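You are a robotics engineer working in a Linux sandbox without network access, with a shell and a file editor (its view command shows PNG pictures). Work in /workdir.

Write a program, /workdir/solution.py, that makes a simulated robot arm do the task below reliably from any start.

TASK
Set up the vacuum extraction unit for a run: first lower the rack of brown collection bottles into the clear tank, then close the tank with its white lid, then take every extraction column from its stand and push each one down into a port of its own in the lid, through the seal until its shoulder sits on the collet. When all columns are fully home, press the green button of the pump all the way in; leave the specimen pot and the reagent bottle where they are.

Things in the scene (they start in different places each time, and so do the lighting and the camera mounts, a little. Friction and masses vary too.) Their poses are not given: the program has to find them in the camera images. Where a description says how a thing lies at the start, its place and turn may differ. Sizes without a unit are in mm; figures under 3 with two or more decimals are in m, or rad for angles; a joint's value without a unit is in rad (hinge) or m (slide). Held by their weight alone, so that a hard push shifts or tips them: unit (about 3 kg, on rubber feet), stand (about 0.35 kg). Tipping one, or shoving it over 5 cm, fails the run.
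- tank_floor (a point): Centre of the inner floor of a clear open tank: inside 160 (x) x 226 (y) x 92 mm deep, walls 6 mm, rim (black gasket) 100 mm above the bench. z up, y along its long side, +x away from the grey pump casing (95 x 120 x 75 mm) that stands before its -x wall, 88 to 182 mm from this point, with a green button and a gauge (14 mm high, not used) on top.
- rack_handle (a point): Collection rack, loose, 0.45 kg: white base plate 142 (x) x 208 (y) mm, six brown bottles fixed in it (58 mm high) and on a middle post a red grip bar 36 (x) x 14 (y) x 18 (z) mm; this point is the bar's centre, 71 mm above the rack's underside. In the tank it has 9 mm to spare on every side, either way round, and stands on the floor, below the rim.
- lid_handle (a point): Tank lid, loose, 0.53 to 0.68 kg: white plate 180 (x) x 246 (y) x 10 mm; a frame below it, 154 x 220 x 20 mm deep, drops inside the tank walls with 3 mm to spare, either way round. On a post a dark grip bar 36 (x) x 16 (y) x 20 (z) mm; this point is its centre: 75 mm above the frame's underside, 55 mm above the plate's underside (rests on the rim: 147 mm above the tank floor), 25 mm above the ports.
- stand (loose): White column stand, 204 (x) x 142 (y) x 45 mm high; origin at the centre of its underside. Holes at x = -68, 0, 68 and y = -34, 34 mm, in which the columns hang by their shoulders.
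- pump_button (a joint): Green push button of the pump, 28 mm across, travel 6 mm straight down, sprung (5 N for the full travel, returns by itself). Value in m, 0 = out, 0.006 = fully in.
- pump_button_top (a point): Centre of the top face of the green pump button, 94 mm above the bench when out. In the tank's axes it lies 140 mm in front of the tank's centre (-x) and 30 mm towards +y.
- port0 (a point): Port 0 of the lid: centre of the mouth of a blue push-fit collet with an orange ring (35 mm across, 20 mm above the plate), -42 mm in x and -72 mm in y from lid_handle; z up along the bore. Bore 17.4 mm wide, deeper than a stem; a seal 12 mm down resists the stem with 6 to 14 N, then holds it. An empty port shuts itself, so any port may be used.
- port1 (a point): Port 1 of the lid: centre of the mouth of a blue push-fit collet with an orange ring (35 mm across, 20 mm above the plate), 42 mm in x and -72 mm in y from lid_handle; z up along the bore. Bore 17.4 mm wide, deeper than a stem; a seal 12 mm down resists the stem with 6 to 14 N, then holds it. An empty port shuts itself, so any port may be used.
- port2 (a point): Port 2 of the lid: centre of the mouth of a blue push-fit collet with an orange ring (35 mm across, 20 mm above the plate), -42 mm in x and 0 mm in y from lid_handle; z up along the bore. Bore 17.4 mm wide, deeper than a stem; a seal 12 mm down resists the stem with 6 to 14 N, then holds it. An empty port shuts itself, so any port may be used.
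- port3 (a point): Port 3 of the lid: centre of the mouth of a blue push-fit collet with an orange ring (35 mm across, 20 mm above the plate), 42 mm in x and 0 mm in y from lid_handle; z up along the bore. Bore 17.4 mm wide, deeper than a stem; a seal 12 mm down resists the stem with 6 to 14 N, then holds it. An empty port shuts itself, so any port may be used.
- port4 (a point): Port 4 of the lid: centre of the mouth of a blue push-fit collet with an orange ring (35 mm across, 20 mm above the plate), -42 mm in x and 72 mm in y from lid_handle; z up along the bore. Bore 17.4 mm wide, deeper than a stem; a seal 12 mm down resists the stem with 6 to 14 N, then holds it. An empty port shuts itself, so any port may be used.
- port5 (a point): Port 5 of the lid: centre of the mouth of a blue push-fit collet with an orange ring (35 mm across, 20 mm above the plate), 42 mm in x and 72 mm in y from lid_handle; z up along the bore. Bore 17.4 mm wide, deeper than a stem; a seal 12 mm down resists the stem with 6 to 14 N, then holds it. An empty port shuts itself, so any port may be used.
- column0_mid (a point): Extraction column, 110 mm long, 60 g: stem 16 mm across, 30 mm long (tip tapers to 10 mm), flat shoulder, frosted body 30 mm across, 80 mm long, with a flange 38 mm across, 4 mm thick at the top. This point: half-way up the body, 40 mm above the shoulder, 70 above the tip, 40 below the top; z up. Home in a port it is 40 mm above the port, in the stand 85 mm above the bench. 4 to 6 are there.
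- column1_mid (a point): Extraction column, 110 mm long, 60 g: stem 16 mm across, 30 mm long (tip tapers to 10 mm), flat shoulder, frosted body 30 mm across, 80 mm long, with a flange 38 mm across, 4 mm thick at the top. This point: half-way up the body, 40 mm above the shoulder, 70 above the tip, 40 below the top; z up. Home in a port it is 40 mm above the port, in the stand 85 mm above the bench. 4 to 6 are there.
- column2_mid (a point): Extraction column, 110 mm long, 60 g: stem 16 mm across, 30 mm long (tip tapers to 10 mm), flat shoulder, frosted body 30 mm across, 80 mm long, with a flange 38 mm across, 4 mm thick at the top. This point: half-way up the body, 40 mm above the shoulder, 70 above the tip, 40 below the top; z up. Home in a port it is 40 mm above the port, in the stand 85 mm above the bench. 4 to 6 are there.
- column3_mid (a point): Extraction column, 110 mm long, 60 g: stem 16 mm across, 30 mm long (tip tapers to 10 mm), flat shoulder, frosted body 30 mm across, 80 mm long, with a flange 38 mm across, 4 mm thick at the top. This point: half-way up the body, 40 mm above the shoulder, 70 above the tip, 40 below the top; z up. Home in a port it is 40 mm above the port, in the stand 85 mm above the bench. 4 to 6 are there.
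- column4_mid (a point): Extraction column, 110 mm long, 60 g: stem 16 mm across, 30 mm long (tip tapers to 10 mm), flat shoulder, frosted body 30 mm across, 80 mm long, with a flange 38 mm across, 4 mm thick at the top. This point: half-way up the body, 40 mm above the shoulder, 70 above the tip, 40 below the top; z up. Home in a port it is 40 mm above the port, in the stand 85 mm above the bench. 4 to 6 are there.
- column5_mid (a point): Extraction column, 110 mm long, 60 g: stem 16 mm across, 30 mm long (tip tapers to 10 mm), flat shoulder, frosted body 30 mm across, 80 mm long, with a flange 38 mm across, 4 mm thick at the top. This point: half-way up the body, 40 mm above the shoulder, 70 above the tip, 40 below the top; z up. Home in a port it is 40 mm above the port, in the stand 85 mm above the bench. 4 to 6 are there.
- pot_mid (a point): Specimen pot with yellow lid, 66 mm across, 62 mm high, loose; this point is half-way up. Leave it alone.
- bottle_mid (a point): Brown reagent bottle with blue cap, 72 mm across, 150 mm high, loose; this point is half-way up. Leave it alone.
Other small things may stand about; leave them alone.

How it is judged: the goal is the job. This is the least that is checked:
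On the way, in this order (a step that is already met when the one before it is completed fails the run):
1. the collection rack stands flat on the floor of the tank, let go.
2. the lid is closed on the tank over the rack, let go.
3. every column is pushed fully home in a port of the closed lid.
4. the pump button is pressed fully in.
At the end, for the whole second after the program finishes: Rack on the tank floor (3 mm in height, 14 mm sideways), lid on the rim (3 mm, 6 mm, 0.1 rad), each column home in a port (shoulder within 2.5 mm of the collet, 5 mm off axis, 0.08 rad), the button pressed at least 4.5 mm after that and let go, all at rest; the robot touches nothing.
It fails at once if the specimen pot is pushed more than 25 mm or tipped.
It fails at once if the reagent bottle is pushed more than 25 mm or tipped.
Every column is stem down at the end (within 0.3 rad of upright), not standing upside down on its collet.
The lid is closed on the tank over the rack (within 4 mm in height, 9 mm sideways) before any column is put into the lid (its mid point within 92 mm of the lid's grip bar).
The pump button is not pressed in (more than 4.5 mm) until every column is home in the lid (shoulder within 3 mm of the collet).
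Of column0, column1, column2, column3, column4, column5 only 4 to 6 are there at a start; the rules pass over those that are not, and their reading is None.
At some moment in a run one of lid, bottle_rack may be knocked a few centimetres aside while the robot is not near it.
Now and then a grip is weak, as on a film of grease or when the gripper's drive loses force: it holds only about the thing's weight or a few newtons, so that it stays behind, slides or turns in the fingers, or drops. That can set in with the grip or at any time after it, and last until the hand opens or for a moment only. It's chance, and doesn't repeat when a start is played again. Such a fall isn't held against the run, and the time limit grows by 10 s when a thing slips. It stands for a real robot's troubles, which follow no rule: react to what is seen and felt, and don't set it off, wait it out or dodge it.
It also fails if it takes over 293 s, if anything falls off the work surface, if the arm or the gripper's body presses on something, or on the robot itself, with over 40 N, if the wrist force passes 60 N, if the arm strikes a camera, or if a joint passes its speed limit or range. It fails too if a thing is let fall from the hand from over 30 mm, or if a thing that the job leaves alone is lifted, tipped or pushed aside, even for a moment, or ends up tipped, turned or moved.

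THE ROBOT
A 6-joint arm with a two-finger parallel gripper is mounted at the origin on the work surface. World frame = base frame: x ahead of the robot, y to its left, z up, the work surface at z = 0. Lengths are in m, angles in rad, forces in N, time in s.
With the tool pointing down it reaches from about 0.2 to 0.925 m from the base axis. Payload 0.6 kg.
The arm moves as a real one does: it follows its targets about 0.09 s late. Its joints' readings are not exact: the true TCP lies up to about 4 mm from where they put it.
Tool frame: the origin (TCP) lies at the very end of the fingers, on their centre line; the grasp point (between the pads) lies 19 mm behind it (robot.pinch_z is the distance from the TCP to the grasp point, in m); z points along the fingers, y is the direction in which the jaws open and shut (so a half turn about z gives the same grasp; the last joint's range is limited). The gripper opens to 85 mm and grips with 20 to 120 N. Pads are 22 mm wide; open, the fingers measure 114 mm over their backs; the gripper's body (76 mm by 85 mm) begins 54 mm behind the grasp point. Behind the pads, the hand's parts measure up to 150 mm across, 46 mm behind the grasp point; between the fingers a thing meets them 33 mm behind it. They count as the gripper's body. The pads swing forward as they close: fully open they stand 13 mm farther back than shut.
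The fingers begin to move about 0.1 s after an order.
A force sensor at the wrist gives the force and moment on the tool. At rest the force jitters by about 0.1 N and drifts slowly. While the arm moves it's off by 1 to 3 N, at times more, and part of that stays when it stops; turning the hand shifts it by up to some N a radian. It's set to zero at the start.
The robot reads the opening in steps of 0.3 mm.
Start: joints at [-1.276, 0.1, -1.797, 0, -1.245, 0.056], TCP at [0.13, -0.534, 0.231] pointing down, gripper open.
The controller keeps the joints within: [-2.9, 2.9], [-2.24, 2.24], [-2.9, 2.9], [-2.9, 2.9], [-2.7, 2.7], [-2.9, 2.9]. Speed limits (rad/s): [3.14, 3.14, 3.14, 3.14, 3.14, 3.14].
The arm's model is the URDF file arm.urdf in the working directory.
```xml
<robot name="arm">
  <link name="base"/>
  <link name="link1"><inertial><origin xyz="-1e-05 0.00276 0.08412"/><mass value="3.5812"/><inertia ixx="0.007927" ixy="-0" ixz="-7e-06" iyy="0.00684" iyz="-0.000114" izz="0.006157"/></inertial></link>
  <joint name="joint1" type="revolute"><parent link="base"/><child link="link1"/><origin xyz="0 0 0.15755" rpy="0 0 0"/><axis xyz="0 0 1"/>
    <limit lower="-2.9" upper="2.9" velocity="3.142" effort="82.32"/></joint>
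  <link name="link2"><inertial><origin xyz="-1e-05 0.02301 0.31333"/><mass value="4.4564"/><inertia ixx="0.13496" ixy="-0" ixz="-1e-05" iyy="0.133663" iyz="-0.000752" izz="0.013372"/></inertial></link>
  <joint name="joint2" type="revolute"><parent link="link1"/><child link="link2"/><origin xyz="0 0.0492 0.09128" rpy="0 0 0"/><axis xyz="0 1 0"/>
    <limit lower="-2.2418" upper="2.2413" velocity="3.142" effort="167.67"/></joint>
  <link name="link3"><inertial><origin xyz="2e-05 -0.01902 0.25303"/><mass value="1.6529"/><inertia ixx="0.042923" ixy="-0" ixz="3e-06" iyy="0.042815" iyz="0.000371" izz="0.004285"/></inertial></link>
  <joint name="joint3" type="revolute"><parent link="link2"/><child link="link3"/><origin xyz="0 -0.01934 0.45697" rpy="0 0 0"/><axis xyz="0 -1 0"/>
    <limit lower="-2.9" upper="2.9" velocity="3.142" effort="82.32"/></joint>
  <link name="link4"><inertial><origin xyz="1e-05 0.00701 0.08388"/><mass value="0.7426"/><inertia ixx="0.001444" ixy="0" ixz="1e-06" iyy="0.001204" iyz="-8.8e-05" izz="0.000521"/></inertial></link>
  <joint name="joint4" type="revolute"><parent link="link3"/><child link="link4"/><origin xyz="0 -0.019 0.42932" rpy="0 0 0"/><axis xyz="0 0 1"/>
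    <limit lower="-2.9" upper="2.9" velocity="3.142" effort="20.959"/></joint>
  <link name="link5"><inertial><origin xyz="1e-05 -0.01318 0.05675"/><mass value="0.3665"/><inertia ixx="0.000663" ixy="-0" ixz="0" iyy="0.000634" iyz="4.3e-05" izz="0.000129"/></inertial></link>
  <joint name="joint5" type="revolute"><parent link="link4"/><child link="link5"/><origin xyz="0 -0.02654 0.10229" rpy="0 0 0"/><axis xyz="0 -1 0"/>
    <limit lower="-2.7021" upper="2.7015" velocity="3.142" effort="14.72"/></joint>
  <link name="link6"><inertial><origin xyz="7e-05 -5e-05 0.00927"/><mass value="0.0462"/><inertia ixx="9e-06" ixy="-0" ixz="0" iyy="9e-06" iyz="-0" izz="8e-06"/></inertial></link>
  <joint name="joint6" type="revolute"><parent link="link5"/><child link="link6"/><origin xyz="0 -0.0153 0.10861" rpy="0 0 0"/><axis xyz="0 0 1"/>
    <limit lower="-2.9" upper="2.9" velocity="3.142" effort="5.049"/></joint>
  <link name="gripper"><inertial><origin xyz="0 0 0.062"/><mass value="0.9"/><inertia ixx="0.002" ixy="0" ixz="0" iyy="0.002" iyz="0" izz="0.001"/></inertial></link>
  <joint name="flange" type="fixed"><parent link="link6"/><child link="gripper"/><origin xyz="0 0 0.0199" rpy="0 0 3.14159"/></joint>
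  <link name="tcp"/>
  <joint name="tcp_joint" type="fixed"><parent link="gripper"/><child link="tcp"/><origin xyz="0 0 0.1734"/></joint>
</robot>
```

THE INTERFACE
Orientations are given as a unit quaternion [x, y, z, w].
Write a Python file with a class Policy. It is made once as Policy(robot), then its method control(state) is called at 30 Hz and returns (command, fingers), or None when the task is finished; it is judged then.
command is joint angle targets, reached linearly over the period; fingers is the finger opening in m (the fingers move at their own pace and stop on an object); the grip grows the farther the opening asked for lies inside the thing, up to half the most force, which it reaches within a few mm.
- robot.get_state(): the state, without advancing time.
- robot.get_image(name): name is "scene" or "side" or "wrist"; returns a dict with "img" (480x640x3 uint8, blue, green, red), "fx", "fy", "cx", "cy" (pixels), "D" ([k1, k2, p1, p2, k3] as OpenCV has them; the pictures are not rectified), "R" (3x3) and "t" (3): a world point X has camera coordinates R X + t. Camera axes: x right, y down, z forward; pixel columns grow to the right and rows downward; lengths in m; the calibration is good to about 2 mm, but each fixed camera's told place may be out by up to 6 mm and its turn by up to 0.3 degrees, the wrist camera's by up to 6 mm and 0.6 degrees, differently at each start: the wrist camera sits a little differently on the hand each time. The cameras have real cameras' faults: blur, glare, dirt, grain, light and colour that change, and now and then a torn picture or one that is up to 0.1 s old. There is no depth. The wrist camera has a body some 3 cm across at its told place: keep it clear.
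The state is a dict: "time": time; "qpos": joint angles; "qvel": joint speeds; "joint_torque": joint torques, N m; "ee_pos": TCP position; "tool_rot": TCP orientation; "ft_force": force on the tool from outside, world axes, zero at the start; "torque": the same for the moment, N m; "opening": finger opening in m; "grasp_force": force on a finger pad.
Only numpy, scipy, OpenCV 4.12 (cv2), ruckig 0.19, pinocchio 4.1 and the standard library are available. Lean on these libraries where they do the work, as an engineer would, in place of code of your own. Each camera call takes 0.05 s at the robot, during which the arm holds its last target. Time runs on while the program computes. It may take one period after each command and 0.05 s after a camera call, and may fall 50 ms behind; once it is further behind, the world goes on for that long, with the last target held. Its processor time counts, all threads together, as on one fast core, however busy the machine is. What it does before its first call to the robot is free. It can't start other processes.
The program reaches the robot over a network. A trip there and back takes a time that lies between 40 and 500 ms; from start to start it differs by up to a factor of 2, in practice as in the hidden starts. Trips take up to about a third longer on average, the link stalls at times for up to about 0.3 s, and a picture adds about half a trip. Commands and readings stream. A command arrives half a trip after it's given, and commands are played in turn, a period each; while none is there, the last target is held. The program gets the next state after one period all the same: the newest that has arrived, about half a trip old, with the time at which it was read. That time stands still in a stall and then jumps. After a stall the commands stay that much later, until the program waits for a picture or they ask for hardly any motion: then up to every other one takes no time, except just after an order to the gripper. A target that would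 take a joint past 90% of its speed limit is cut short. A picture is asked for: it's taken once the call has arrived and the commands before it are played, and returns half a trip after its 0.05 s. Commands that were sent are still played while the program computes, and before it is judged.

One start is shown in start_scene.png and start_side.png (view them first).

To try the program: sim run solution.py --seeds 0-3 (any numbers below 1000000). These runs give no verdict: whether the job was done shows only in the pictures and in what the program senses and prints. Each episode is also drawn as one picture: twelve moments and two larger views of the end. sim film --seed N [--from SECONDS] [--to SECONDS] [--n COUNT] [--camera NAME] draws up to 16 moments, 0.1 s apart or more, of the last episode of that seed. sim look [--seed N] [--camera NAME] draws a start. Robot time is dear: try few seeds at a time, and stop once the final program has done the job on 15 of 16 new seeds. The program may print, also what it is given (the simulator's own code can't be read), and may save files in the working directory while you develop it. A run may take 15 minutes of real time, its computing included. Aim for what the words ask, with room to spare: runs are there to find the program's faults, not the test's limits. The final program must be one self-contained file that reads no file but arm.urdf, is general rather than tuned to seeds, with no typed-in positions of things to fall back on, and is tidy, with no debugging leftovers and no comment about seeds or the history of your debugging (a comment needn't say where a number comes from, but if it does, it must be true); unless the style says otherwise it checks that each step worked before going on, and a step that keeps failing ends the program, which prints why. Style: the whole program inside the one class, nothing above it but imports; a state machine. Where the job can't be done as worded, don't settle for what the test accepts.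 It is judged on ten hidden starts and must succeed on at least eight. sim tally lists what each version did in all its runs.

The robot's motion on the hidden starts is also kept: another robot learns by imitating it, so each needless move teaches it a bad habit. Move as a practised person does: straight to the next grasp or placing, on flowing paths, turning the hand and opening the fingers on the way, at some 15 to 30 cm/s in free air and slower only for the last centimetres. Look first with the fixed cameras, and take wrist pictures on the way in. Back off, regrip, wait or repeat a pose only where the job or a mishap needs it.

```bash
cd /workdir; ls -la; sim --help; nproc; python3 -V; cat arm.urdf | head -50
```

View /workdir/start_scene.png

View /workdir/start_side.png

```text
total 680
drwxr-xr-x  3 agent agent   4096 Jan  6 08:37 .
drwxr-xr-x 23 root  root    4096 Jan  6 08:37 ..
-rw-r--r--  1 agent agent   3026 Jan  1  1970 arm.urdf
drwxr-xr-x  2 agent agent   4096 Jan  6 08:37 pics
-rw-r--r--  1 agent agent 286029 Jan  1  1970 start_scene.png
-rw-r--r--  1 agent agent 392085 Jan  1  1970 start_side.png
usage: sim [-h] {run,look,film,tally} ...

positional arguments:
  {run,look,film,tally}

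options:
  -h, --help            show this help message and exit
4
Python 3.13.15
<robot name="arm">
  <link name="base"/>
  <link name="link1"><inertial><origin xyz="-1e-05 0.00276 0.08412"/><mass value="3.5812"/><inertia ixx="0.007927" ixy="-0" ixz="-7e-06" iyy="0.00684" iyz="-0.000114" izz="0.006157"/></inertial></link>
  <joint name="joint1" type="revolute"><parent link="base"/><child link="link1"/><origin xyz="0 0 0.15755" rpy="0 0 0"/><axis xyz="0 0 1"/>
    <limit lower="-2.9" upper="2.9" velocity="3.142" effort="82.32"/></joint>
  <link name="link2"><inertial><origin xyz="-1e-05 0.02301 0.31333"/><mass value="4.4564"/><inertia ixx="0.13496" ixy="-0" ixz="-1e-05" iyy="0.133663" iyz="-0.000752" izz="0.013372"/></inertial></link>
  <joint name="joint2" type="revolute"><parent link="link1"/><child link="link2"/><origin xyz="0 0.0492 0.09128" rpy="0 0 0"/><axis xyz="0 1 0"/>
    <limit lower="-2.2418" upper="2.2413" velocity="3.142" effort="167.67"/></joint>
  <link name="link3"><inertial><origin xyz="2e-05 -0.01902 0.25303"/><mass value="1.6529"/><inertia ixx="0.042923" ixy="-0" ixz="3e-06" iyy="0.042815" iyz="0.000371" izz="0.004285"/></inertial></link>
  <joint name="joint3" type="revolute"><parent link="link2"/><child link="link3"/><origin xyz="0 -0.01934 0.45697" rpy="0 0 0"/><axis xyz="0 -1 0"/>
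    <limit lower="-2.9" upper="2.9" velocity="3.142" effort="82.32"/></joint>
  <link name="link4"><inertial><origin xyz="1e-05 0.00701 0.08388"/><mass value="0.7426"/><inertia ixx="0.001444" ixy="0" ixz="1e-06" iyy="0.001204" iyz="-8.8e-05" izz="0.000521"/></inertial></link>
  <joint name="joint4" type="revolute"><parent link="link3"/><child link="link4"/><origin xyz="0 -0.019 0.42932" rpy="0 0 0"/><axis xyz="0 0 1"/>
    <limit lower="-2.9" upper="2.9" velocity="3.142" effort="20.959"/></joint>
  <link name="link5"><inertial><origin xyz="1e-05 -0.01318 0.05675"/><mass value="0.3665"/><inertia ixx="0.000663" ixy="-0" ixz="0" iyy="0.000634" iyz="4.3e-05" izz="0.000129"/></inertial></link>
  <joint name="joint5" type="revolute"><parent link="link4"/><child link="link5"/><origin xyz="0 -0.02654 0.10229" rpy="0 0 0"/><axis xyz="0 -1 0"/>
    <limit lower="-2.7021" upper="2.7015" velocity="3.142" effort="14.72"/></joint>
  <link name="link6"><inertial><origin xyz="7e-05 -5e-05 0.00927"/><mass value="0.0462"/><inertia ixx="9e-06" ixy="-0" ixz="0" iyy="9e-06" iyz="-0" izz="8e-06"/></inertial></link>
  <joint name="joint6" type="revolute"><parent link="link5"/><child link="link6"/><origin xyz="0 -0.0153 0.10861" rpy="0 0 0"/><axis xyz="0 0 1"/>
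    <limit lower="-2.9" upper="2.9" velocity="3.142" effort="5.049"/></joint>
  <link name="gripper"><inertial><origin xyz="0 0 0.062"/><mass value="0.9"/><inertia ixx="0.002" ixy="0" ixz="0" iyy="0.002" iyz="0" izz="0.001"/></inertial></link>
  <joint name="flange" type="fixed"><parent link="link6"/><child link="gripper"/><origin xyz="0 0 0.0199" rpy="0 0 3.14159"/></joint>
  <link name="tcp"/>
  <joint name="tcp_joint" type="fixed"><parent link="gripper"/><child link="tcp"/><origin xyz="0 0 0.1734"/></joint>
</robot>
```

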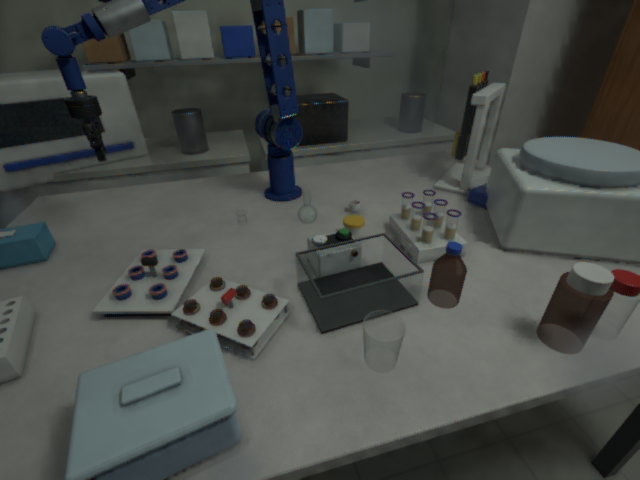

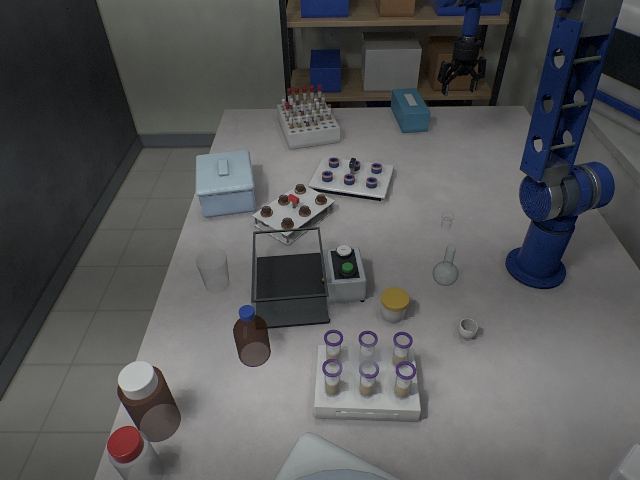

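```bash
cd /workdir; sim run --help; sim look --help; sim film --help; sim tally; ls pics; time sim look --seed 1; ls pics; python3 -c "import cv2,ruckig,pinocchio,scipy;print(scipy.__version__)"; pip list 2>/dev/null
```

```text
usage: sim run [-h] [--seeds SEEDS] [--film] program

positional arguments:
  program

options:
  -h, --help     show this help message and exit
  --seeds SEEDS
  --film
usage: sim look [-h] [--seed SEED] [--camera CAMERA]

options:
  -h, --help       show this help message and exit
  --seed SEED
  --camera CAMERA
usage: sim film [-h] [--seed SEED] [--from START] [--to STOP] [--n N]
                [--camera CAMERA]

options:
  -h, --help       show this help message and exit
  --seed SEED
  --from START
  --to STOP
  --n N
  --camera CAMERA
no runs yet
picture: /workdir/pics/look_1.png
look_1.png
1.16.1

real	0m5.156s
user	0m0.031s
sys	0m0.000s
```

View /workdir/pics/look_1.png

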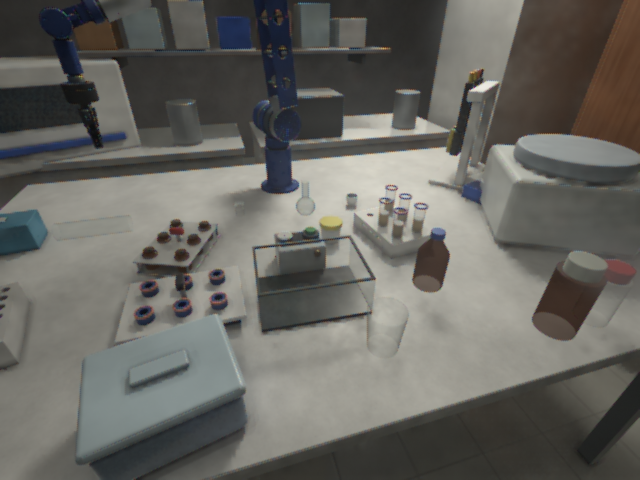

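```bash
cd /workdir; mkdir -p data dev; cat > dev/cap.py <<'E'
import numpy as np, pickle, time, os
class Policy:
    def __init__(s, robot):
        s.r=robot
    def control(s, st):
        out={'st':st}
        print({k:v for k,v in st.items()}, [a for a in dir(s.r) if not a.startswith('_')], s.r.pinch_z)
        for n in ['scene','side','wrist']:
            out[n]=s.r.get_image(n); print(n, s.r.get_state()['time'], {k:np.round(v,4).tolist() for k,v in out[n].items() if k!='img'})
        for n in ['scene','side']:
            out[n+'2']=s.r.get_image(n)
        pickle.dump(out,open('/workdir/data/start_%d.pkl'%int(time.time()*1000),'wb'))
        return None
E
time sim run dev/cap.py --seeds 0-1; ls data pics
```

```text
seed 0: ran (2.38 s)
  peaks (forces smoothed over 0.04 s; joint_speed as a share of its limit): {'wrist_N': 0.02, 'joint_speed': 0.0}
  printed:
    {'time': 0.0, 'qpos': array([-1.27560093e+00,  9.98137768e-02, -1.79842721e+00,  6.46346619e-05,
           -1.24474795e+00,  5.63970628e-02]), 'qvel': array([ 0.00138591, -0.00086618, -0.00249185, -0.00075832, -0.00173701,
           -0.0001886 ]), 'joint_torque': array([ 1.31773245e-02, -1.89320920e+01,  1.39929243e+01, -4.72854604e-01,
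            8.81317285e-03,  7.29709608e-03]), 'ee_pos': array([ 0.12994464, -0.5337612 ,  0.23063447]), 'tool_rot': array([ 7.86293352e-01, -6.17852957e-01, -5.54864523e-04, -4.24808438e-04]), 'ft_force': array([0., 0., 0.]), 'torque': array([-3.41022949e-05, -4.79830184e-04,  2.90254268e-04]), 'grasp_force': 0.0, 'opening': 0.08553999999999999} ['MotionError', 'get_image', 'get_state', 'pinch_z'] 0.0187
    scene 0.1417 {'fx': 336.7111, 'fy': 336.7111, 'cx': 319.5, 'cy': 239.5, 'D': [0.003, -0.0001, 0.0, 0.0, 0.0], 'R': [[0.2412, 0.9704, 0.0054], [0.5519, -0.1326, -0.8233], [-0.7983, 0.2016, -0.5676]], 't': [-0.1276, -0.2322, 1.3333]}
    side 0.375 {'fx': 462.02, 'fy': 462.16, 'cx': 323.1533, 'cy': 241.6267, 'D': [0.0059, -0.0444, -0.0001, -0.0001, 0.03], 'R': [[-0.9996, -0.0225, 0.016], [-0.0268, 0.6593, -0.7514], [0.0064, -0.7515, -0.6596]], 't': [0.5493, 0.087, 1.1819]}
    wrist 0.5833 {'fx': 333.7333, 'fy': 338.4667, 'cx': 319.5, 'cy': 239.5, 'D': [-0.0428, -0.001, 0.0, 0.0, 0.0], 'R': [[-0.9717, -0.2364, -0.0003], [-0.2253, 0.9256, 0.3043], [-0.0717, 0.2957, -0.9526]], 't': [0.012, 0.4837, 0.5474]}
seed 1: ran (2.25 s)
  peaks (forces smoothed over 0.04 s; joint_speed as a share of its limit): {'wrist_N': 0.02, 'joint_speed': 0.0}
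  printed:
    {'time': 0.0, 'qpos': array([-1.27559951e+00,  9.98150791e-02, -1.79842919e+00,  6.32201600e-05,
           -1.24474754e+00,  5.64008216e-02]), 'qvel': array([-1.94524030e-04,  2.47913295e-04, -2.15477392e-03,  9.77397500e-05,
            2.66084043e-03,  1.80554710e-03]), 'joint_torque': array([ 1.71342623e-02, -1.89560195e+01,  1.40019554e+01, -4.70144779e-01,
            2.89768474e-02,  1.69905116e-02]), 'ee_pos': array([ 0.12994477, -0.53376035,  0.23063281]), 'tool_rot': array([ 7.86292769e-01, -6.17853697e-01, -5.56430859e-04, -4.25083029e-04]), 'ft_force': array([0., 0., 0.]), 'torque': array([0.0055615 , 0.00370746, 0.00209564]), 'grasp_force': 0.0, 'opening': 0.08553999999999999} ['MotionError', 'get_image', 'get_state', 'pinch_z'] 0.0187
    scene 0.1333 {'fx': 336.7111, 'fy': 336.7111, 'cx': 319.5, 'cy': 239.5, 'D': [0.003, -0.0001, 0.0, 0.0, 0.0], 'R': [[0.2783, 0.9605, 0.0069], [0.5161, -0.1435, -0.8444], [-0.8101, 0.2385, -0.5356]], 't': [-0.1534, -0.2145, 1.3247]}
    side 0.3417 {'fx': 462.02, 'fy': 462.16, 'cx': 323.1533, 'cy': 241.6267, 'D': [0.0059, -0.0444, -0.0001, -0.0001, 0.03], 'R': [[-0.9998, 0.0098, -0.0166], [0.0189, 0.6645, -0.7471], [0.0036, -0.7472, -0.6645]], 't': [0.5487, 0.056, 1.2051]}
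    wrist 0.5333 {'fx': 333.7333, 'fy': 338.4667, 'cx': 319.5, 'cy': 239.5, 'D': [-0.0428, -0.001, 0.0, 0.0, 0.0], 'R': [[-0.9717, -0.2364, -0.0003], [-0.2253, 0.9256, 0.3043], [-0.0717, 0.2957, -0.9526]], 't': [0.012, 0.4837, 0.5474]}
2 run
data:
start_1799224875412.pkl
start_1799224876846.pkl

pics:
look_1.png

real	0m9.042s
user	0m0.026s
sys	0m0.007s
```

```bash
cd /workdir; sim run dev/cap.py --seeds 2-15 | grep -E "^seed|scene|side" | cut -c1-30; i=0; for f in $(ls data/start_1*.pkl); do mv $f data/s$i.pkl; i=$((i+1)); done
cat > dev/v.py <<'E'
import pickle,numpy as np,cv2
from scipy.spatial.transform import Rotation as Ro
D=[pickle.load(open(f'data/s{i}.pkl','rb')) for i in range(16)]
d=D[0];w=d['wrist'];Rt=Ro.from_quat(d['st']['tool_rot']).as_matrix()
print(Rt.T@(-w['R'].T@w['t']-d['st']['ee_pos']),Rt.T@w['R'].T)
for d in D: print([np.round(-d[n]['R'].T@d[n]['t'],3) for n in('scene','side')])
def rect(c,z=0.04):
    xs=np.arange(0.15,0.95,0.0015);ys=np.arange(0.6,-0.6,-0.0015)
    X,Y=np.meshgrid(xs,ys);P=np.stack([X,Y,X*0+z],-1).reshape(-1,3)
    K=np.array([[c['fx'],0,c['cx']],[0,c['fy'],c['cy']],[0,0,1]])
    uv=cv2.projectPoints(P,cv2.Rodrigues(c['R'])[0],c['t'],K,np.array(c['D']))[0].reshape(*X.shape,2).astype('f4')
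    return cv2.remap(c['img'],uv[...,0],uv[...,1],cv2.INTER_LINEAR)
for n in('scene','side'):
  for k in range(2):
    ims=[cv2.resize(d[n]['img'][(140 if n=='scene' else 100):(400 if n=='scene' else 480),(60 if n=='scene' else 150):(520 if n=='scene' else 520)],None,fx=1.35,fy=1.35,interpolation=cv2.INTER_CUBIC) for d in D[8*k:8*k+8]]
    cv2.imwrite(f'pics/m_{n}{k}.png',np.vstack([np.hstack(ims[i:i+(2 if n=='scene' else 4)]) for i in range(0,8,2 if n=='scene' else 4)]))
cv2.imwrite('pics/w.png',np.hstack([D[0]['wrist']['img'],D[1]['wrist']['img']]))
E
python3 dev/v.py
```

View /workdir/pics/m_side0.png

View /workdir/pics/m_side1.png

View /workdir/pics/m_scene0.png

View /workdir/pics/w.png

```text
seed 2: ran (2.41 s)
    scene 0.2333 {'fx': 336.71
    side 0.4417 {'fx': 462.02,
seed 3: ran (2.07 s)
    scene 0.1167 {'fx': 336.71
    side 0.275 {'fx': 462.02, 
seed 4: ran (2.13 s)
    scene 0.1417 {'fx': 336.71
    side 0.2833 {'fx': 462.02,
seed 5: ran (2.38 s)
    scene 0.1167 {'fx': 336.71
    side 0.4917 {'fx': 462.02,
seed 6: ran (2.05 s)
    scene 0.1167 {'fx': 336.71
    side 0.275 {'fx': 462.02, 
seed 7: ran (2.53 s)
    scene 0.1667 {'fx': 336.71
    side 0.425 {'fx': 462.02, 
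seed 8: ran (2.48 s)
    scene 0.1917 {'fx': 336.71
    side 0.4333 {'fx': 462.02,
seed 9: ran (2.09 s)
    scene 0.1167 {'fx': 336.71
    side 0.2667 {'fx': 462.02,
seed 10: ran (2.08 s)
    scene 0.125 {'fx': 336.711
    side 0.2833 {'fx': 462.02,
seed 11: ran (2.18 s)
    scene 0.1333 {'fx': 336.71
    side 0.3 {'fx': 462.02, 'f
seed 12: ran (2.08 s)
    scene 0.1167 {'fx': 336.71
    side 0.2833 {'fx': 462.02,
seed 13: ran (2.18 s)
    scene 0.1167 {'fx': 336.71
    side 0.3 {'fx': 462.02, 'f
seed 14: ran (2.02 s)
    scene 0.1333 {'fx': 336.71
    side 0.2667 {'fx': 462.02,
seed 15: ran (2.02 s)
    scene 0.125 {'fx': 336.711
    side 0.2667 {'fx': 462.02,
[ 0.07779799 -0.01179399 -0.14374552] [[-1.21206090e-04 -9.53001187e-01 -3.02966538e-01]
 [ 9.99999947e-01 -2.37675890e-05 -3.25301744e-04]
 [ 3.02812164e-04 -3.02966561e-01  9.53001139e-01]]
[array([ 1.226, -0.199,  0.529]), array([0.543, 0.858, 0.852])]
[array([ 1.223, -0.176,  0.566]), array([0.544, 0.843, 0.836])]
[array([ 1.242, -0.185,  0.553]), array([0.523, 0.867, 0.837])]
[array([ 1.23 , -0.189,  0.554]), array([0.525, 0.855, 0.856])]
[array([ 1.242, -0.168,  0.551]), array([0.54 , 0.861, 0.874])]
[array([ 1.238, -0.16 ,  0.553]), array([0.558, 0.83 , 0.866])]
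[array([ 1.225, -0.183,  0.559]), array([0.544, 0.845, 0.85 ])]
[array([ 1.216, -0.191,  0.528]), array([0.526, 0.84 , 0.856])]
[array([ 1.231, -0.169,  0.539]), array([0.557, 0.86 , 0.859])]
[array([ 1.255, -0.177,  0.527]), array([0.557, 0.846, 0.876])]
[array([ 1.227, -0.171,  0.551]), array([0.559, 0.864, 0.874])]
[array([ 1.218, -0.159,  0.551]), array([0.551, 0.841, 0.879])]
[array([ 1.229, -0.17 ,  0.563]), array([0.527, 0.861, 0.87 ])]
[array([ 1.248, -0.176,  0.555]), array([0.532, 0.849, 0.867])]
[array([ 1.225, -0.2  ,  0.538]), array([0.539, 0.855, 0.866])]
[array([ 1.242, -0.186,  0.545]), array([0.535, 0.84 , 0.854])]
```

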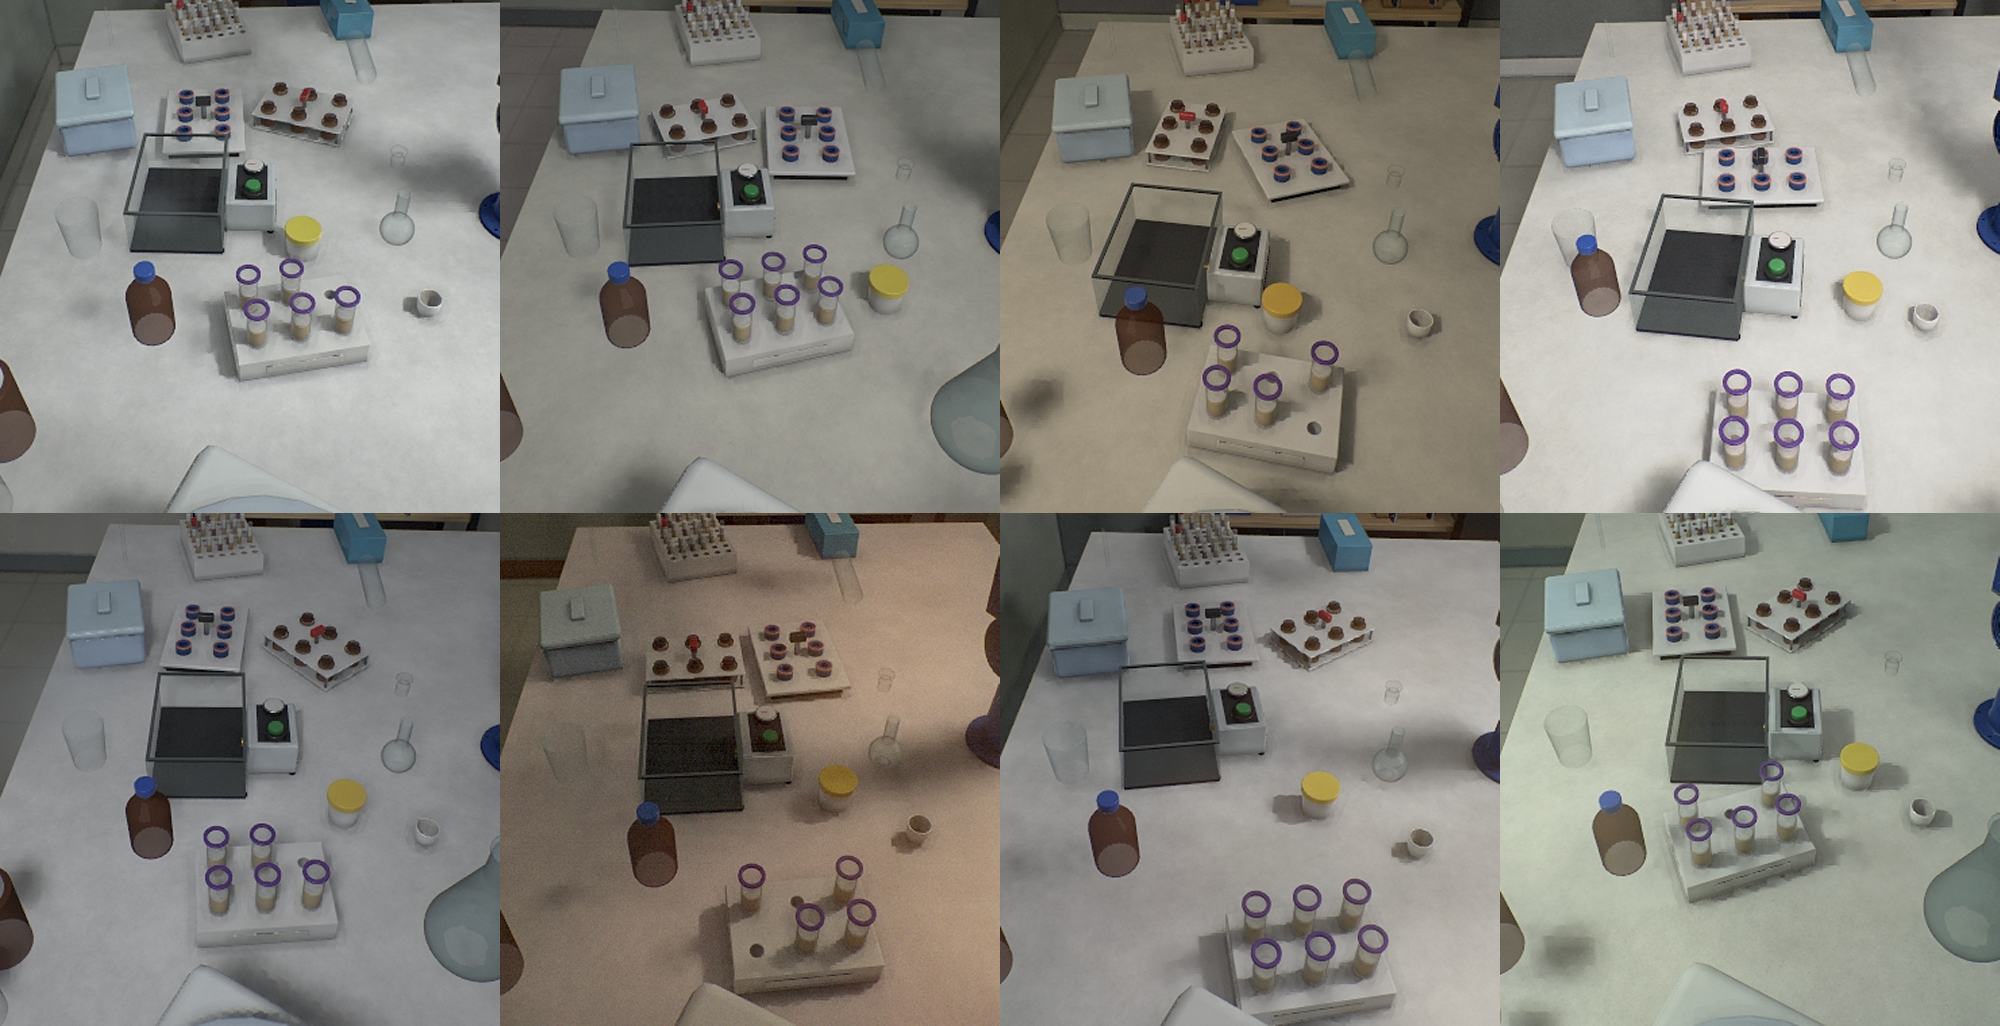

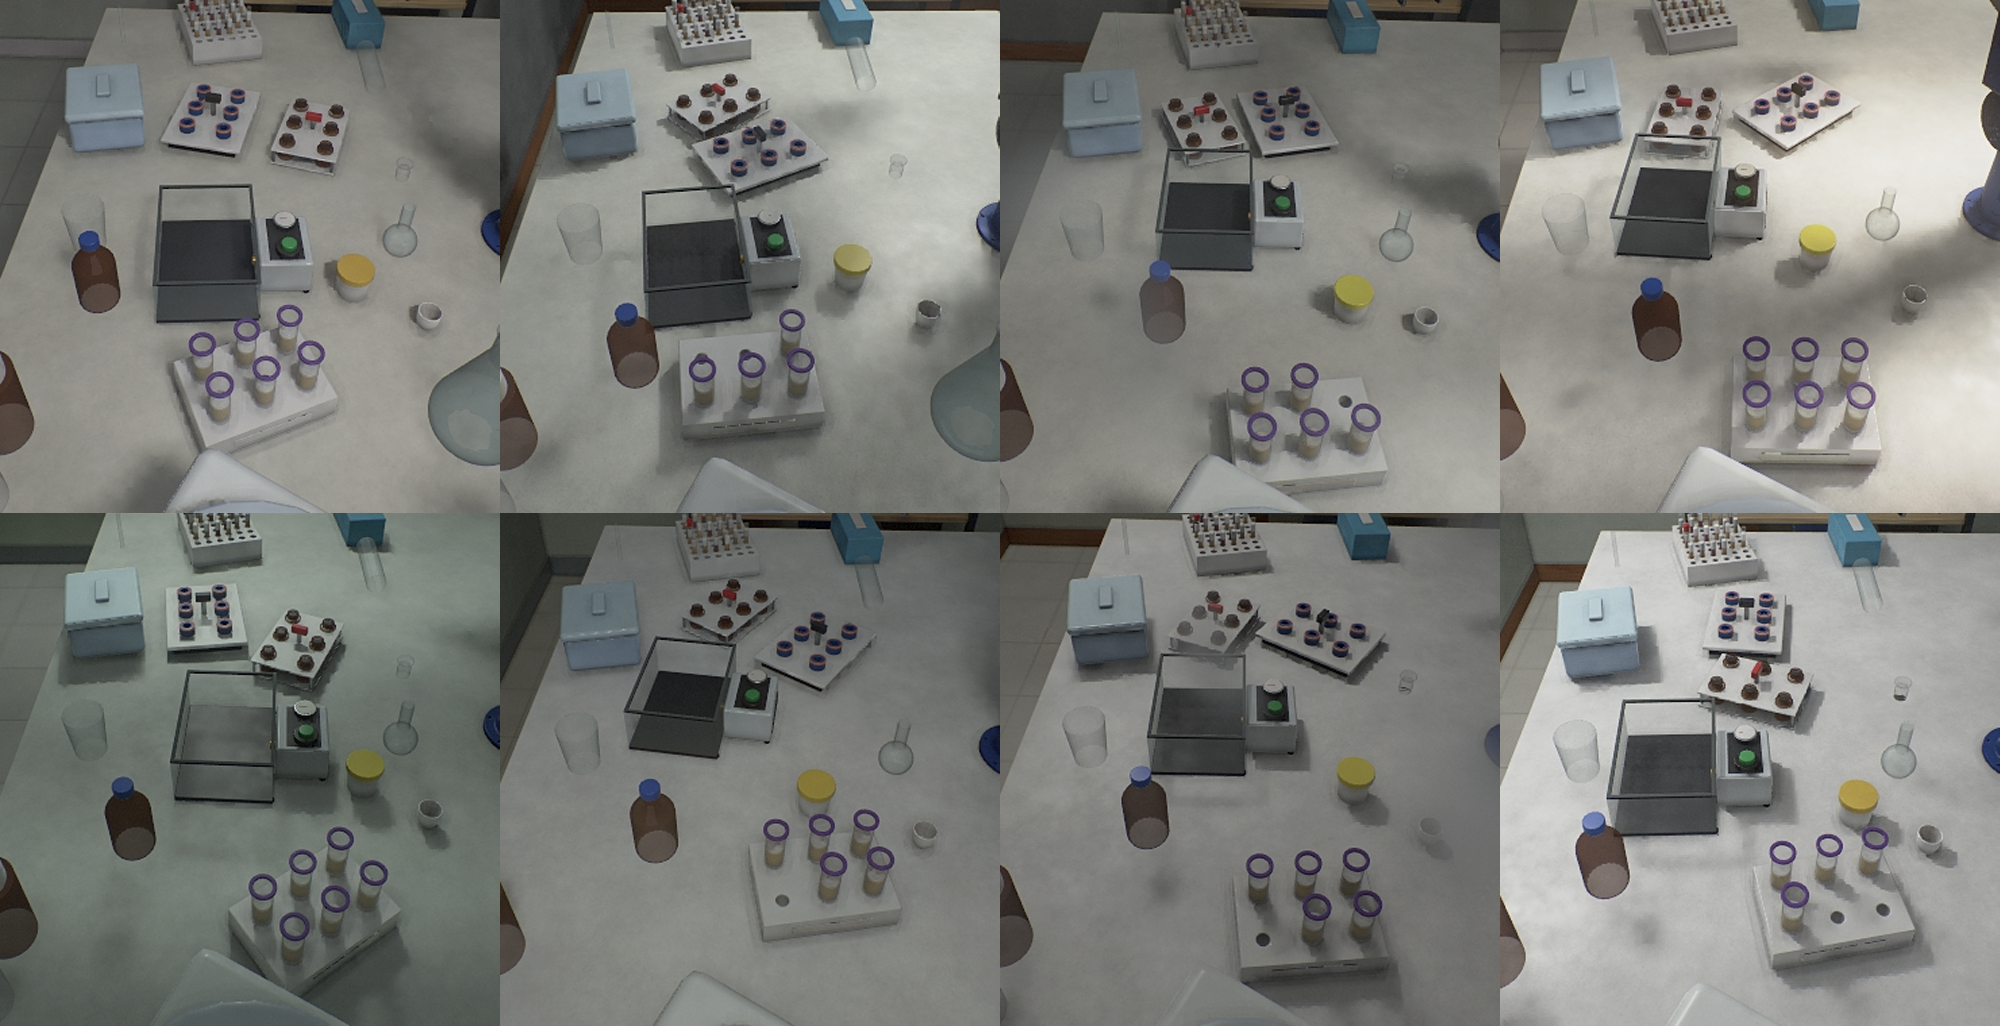

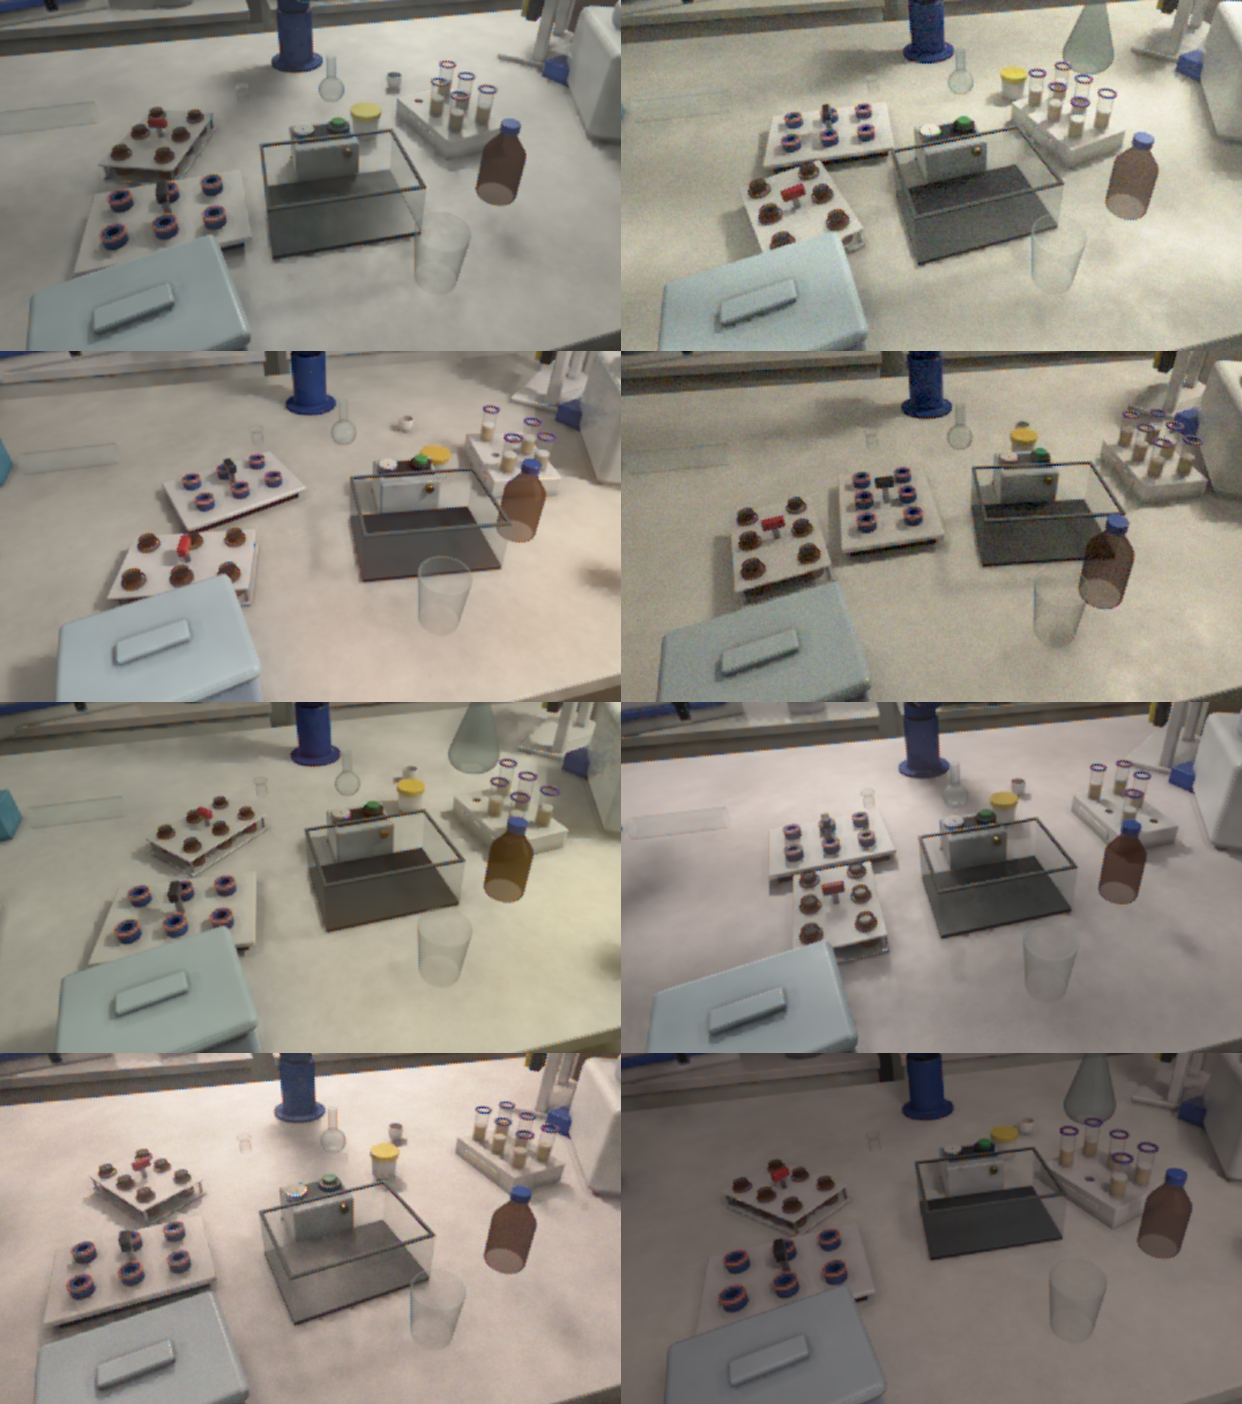

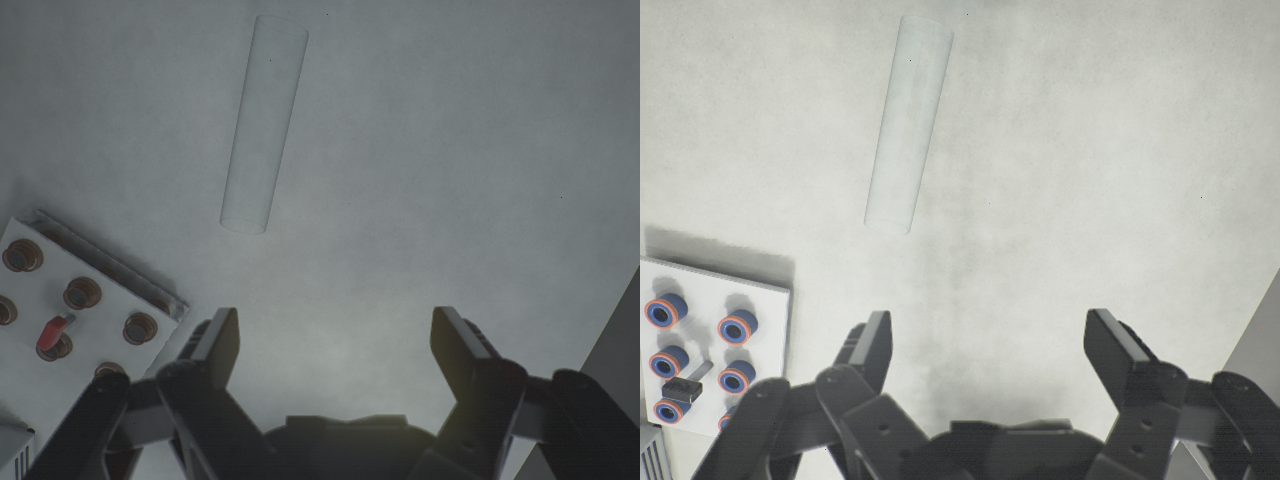

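```bash
cd /workdir; cat > dev/coarse.py <<'E'
import pickle,numpy as np,cv2,time
def proj(c,P):
    X=P@c['R'].T+c['t'];x=X[...,0]/X[...,2];y=X[...,1]/X[...,2];r=x*x+y*y
    k1,k2,p1,p2,k3=c['D'];f=1+r*(k1+r*(k2+r*k3))
    return np.stack([c['fx']*(x*f+2*p1*x*y+p2*(r+2*x*x))+c['cx'],c['fy']*(y*f+p1*(r+2*y*y)+2*p2*x*y)+c['cy']],-1)
def rect(c,img,z,res=0.002,x0=.2,x1=.9,y0=-.6,y1=.6):
    X,Y=np.meshgrid(np.arange(x0,x1,res),np.arange(y0,y1,res))
    uv=proj(c,np.stack([X,Y,X*0+z],-1)).astype('f4')
    return cv2.remap(img,uv,None,cv2.INTER_LINEAR)
def norm(c):
    t=rect(c,c['img'],0,0.02).reshape(-1,3);w=np.median(t,0)
    return cv2.GaussianBlur(c['img'].astype('f4'),(0,0),.6)/w.astype('f4')
if __name__=='__main__':
    D=[pickle.load(open(f'data/s{i}.pkl','rb')) for i in range(16)]
    rows=[]
    for n in('side','scene'):
        rows.append(np.hstack([rect(D[i][n],norm(D[i][n]),.055,.0015) for i in(1,6,13,15)]))
    cv2.imwrite('pics/a.png',np.vstack(rows)*190)
E
python3 dev/coarse.py
```

View /workdir/pics/a.png

```text
[ WARN:0@0.266] global loadsave.cpp:1063 imwrite_ Unsupported depth image for selected encoder is fallbacked to CV_8U.
```

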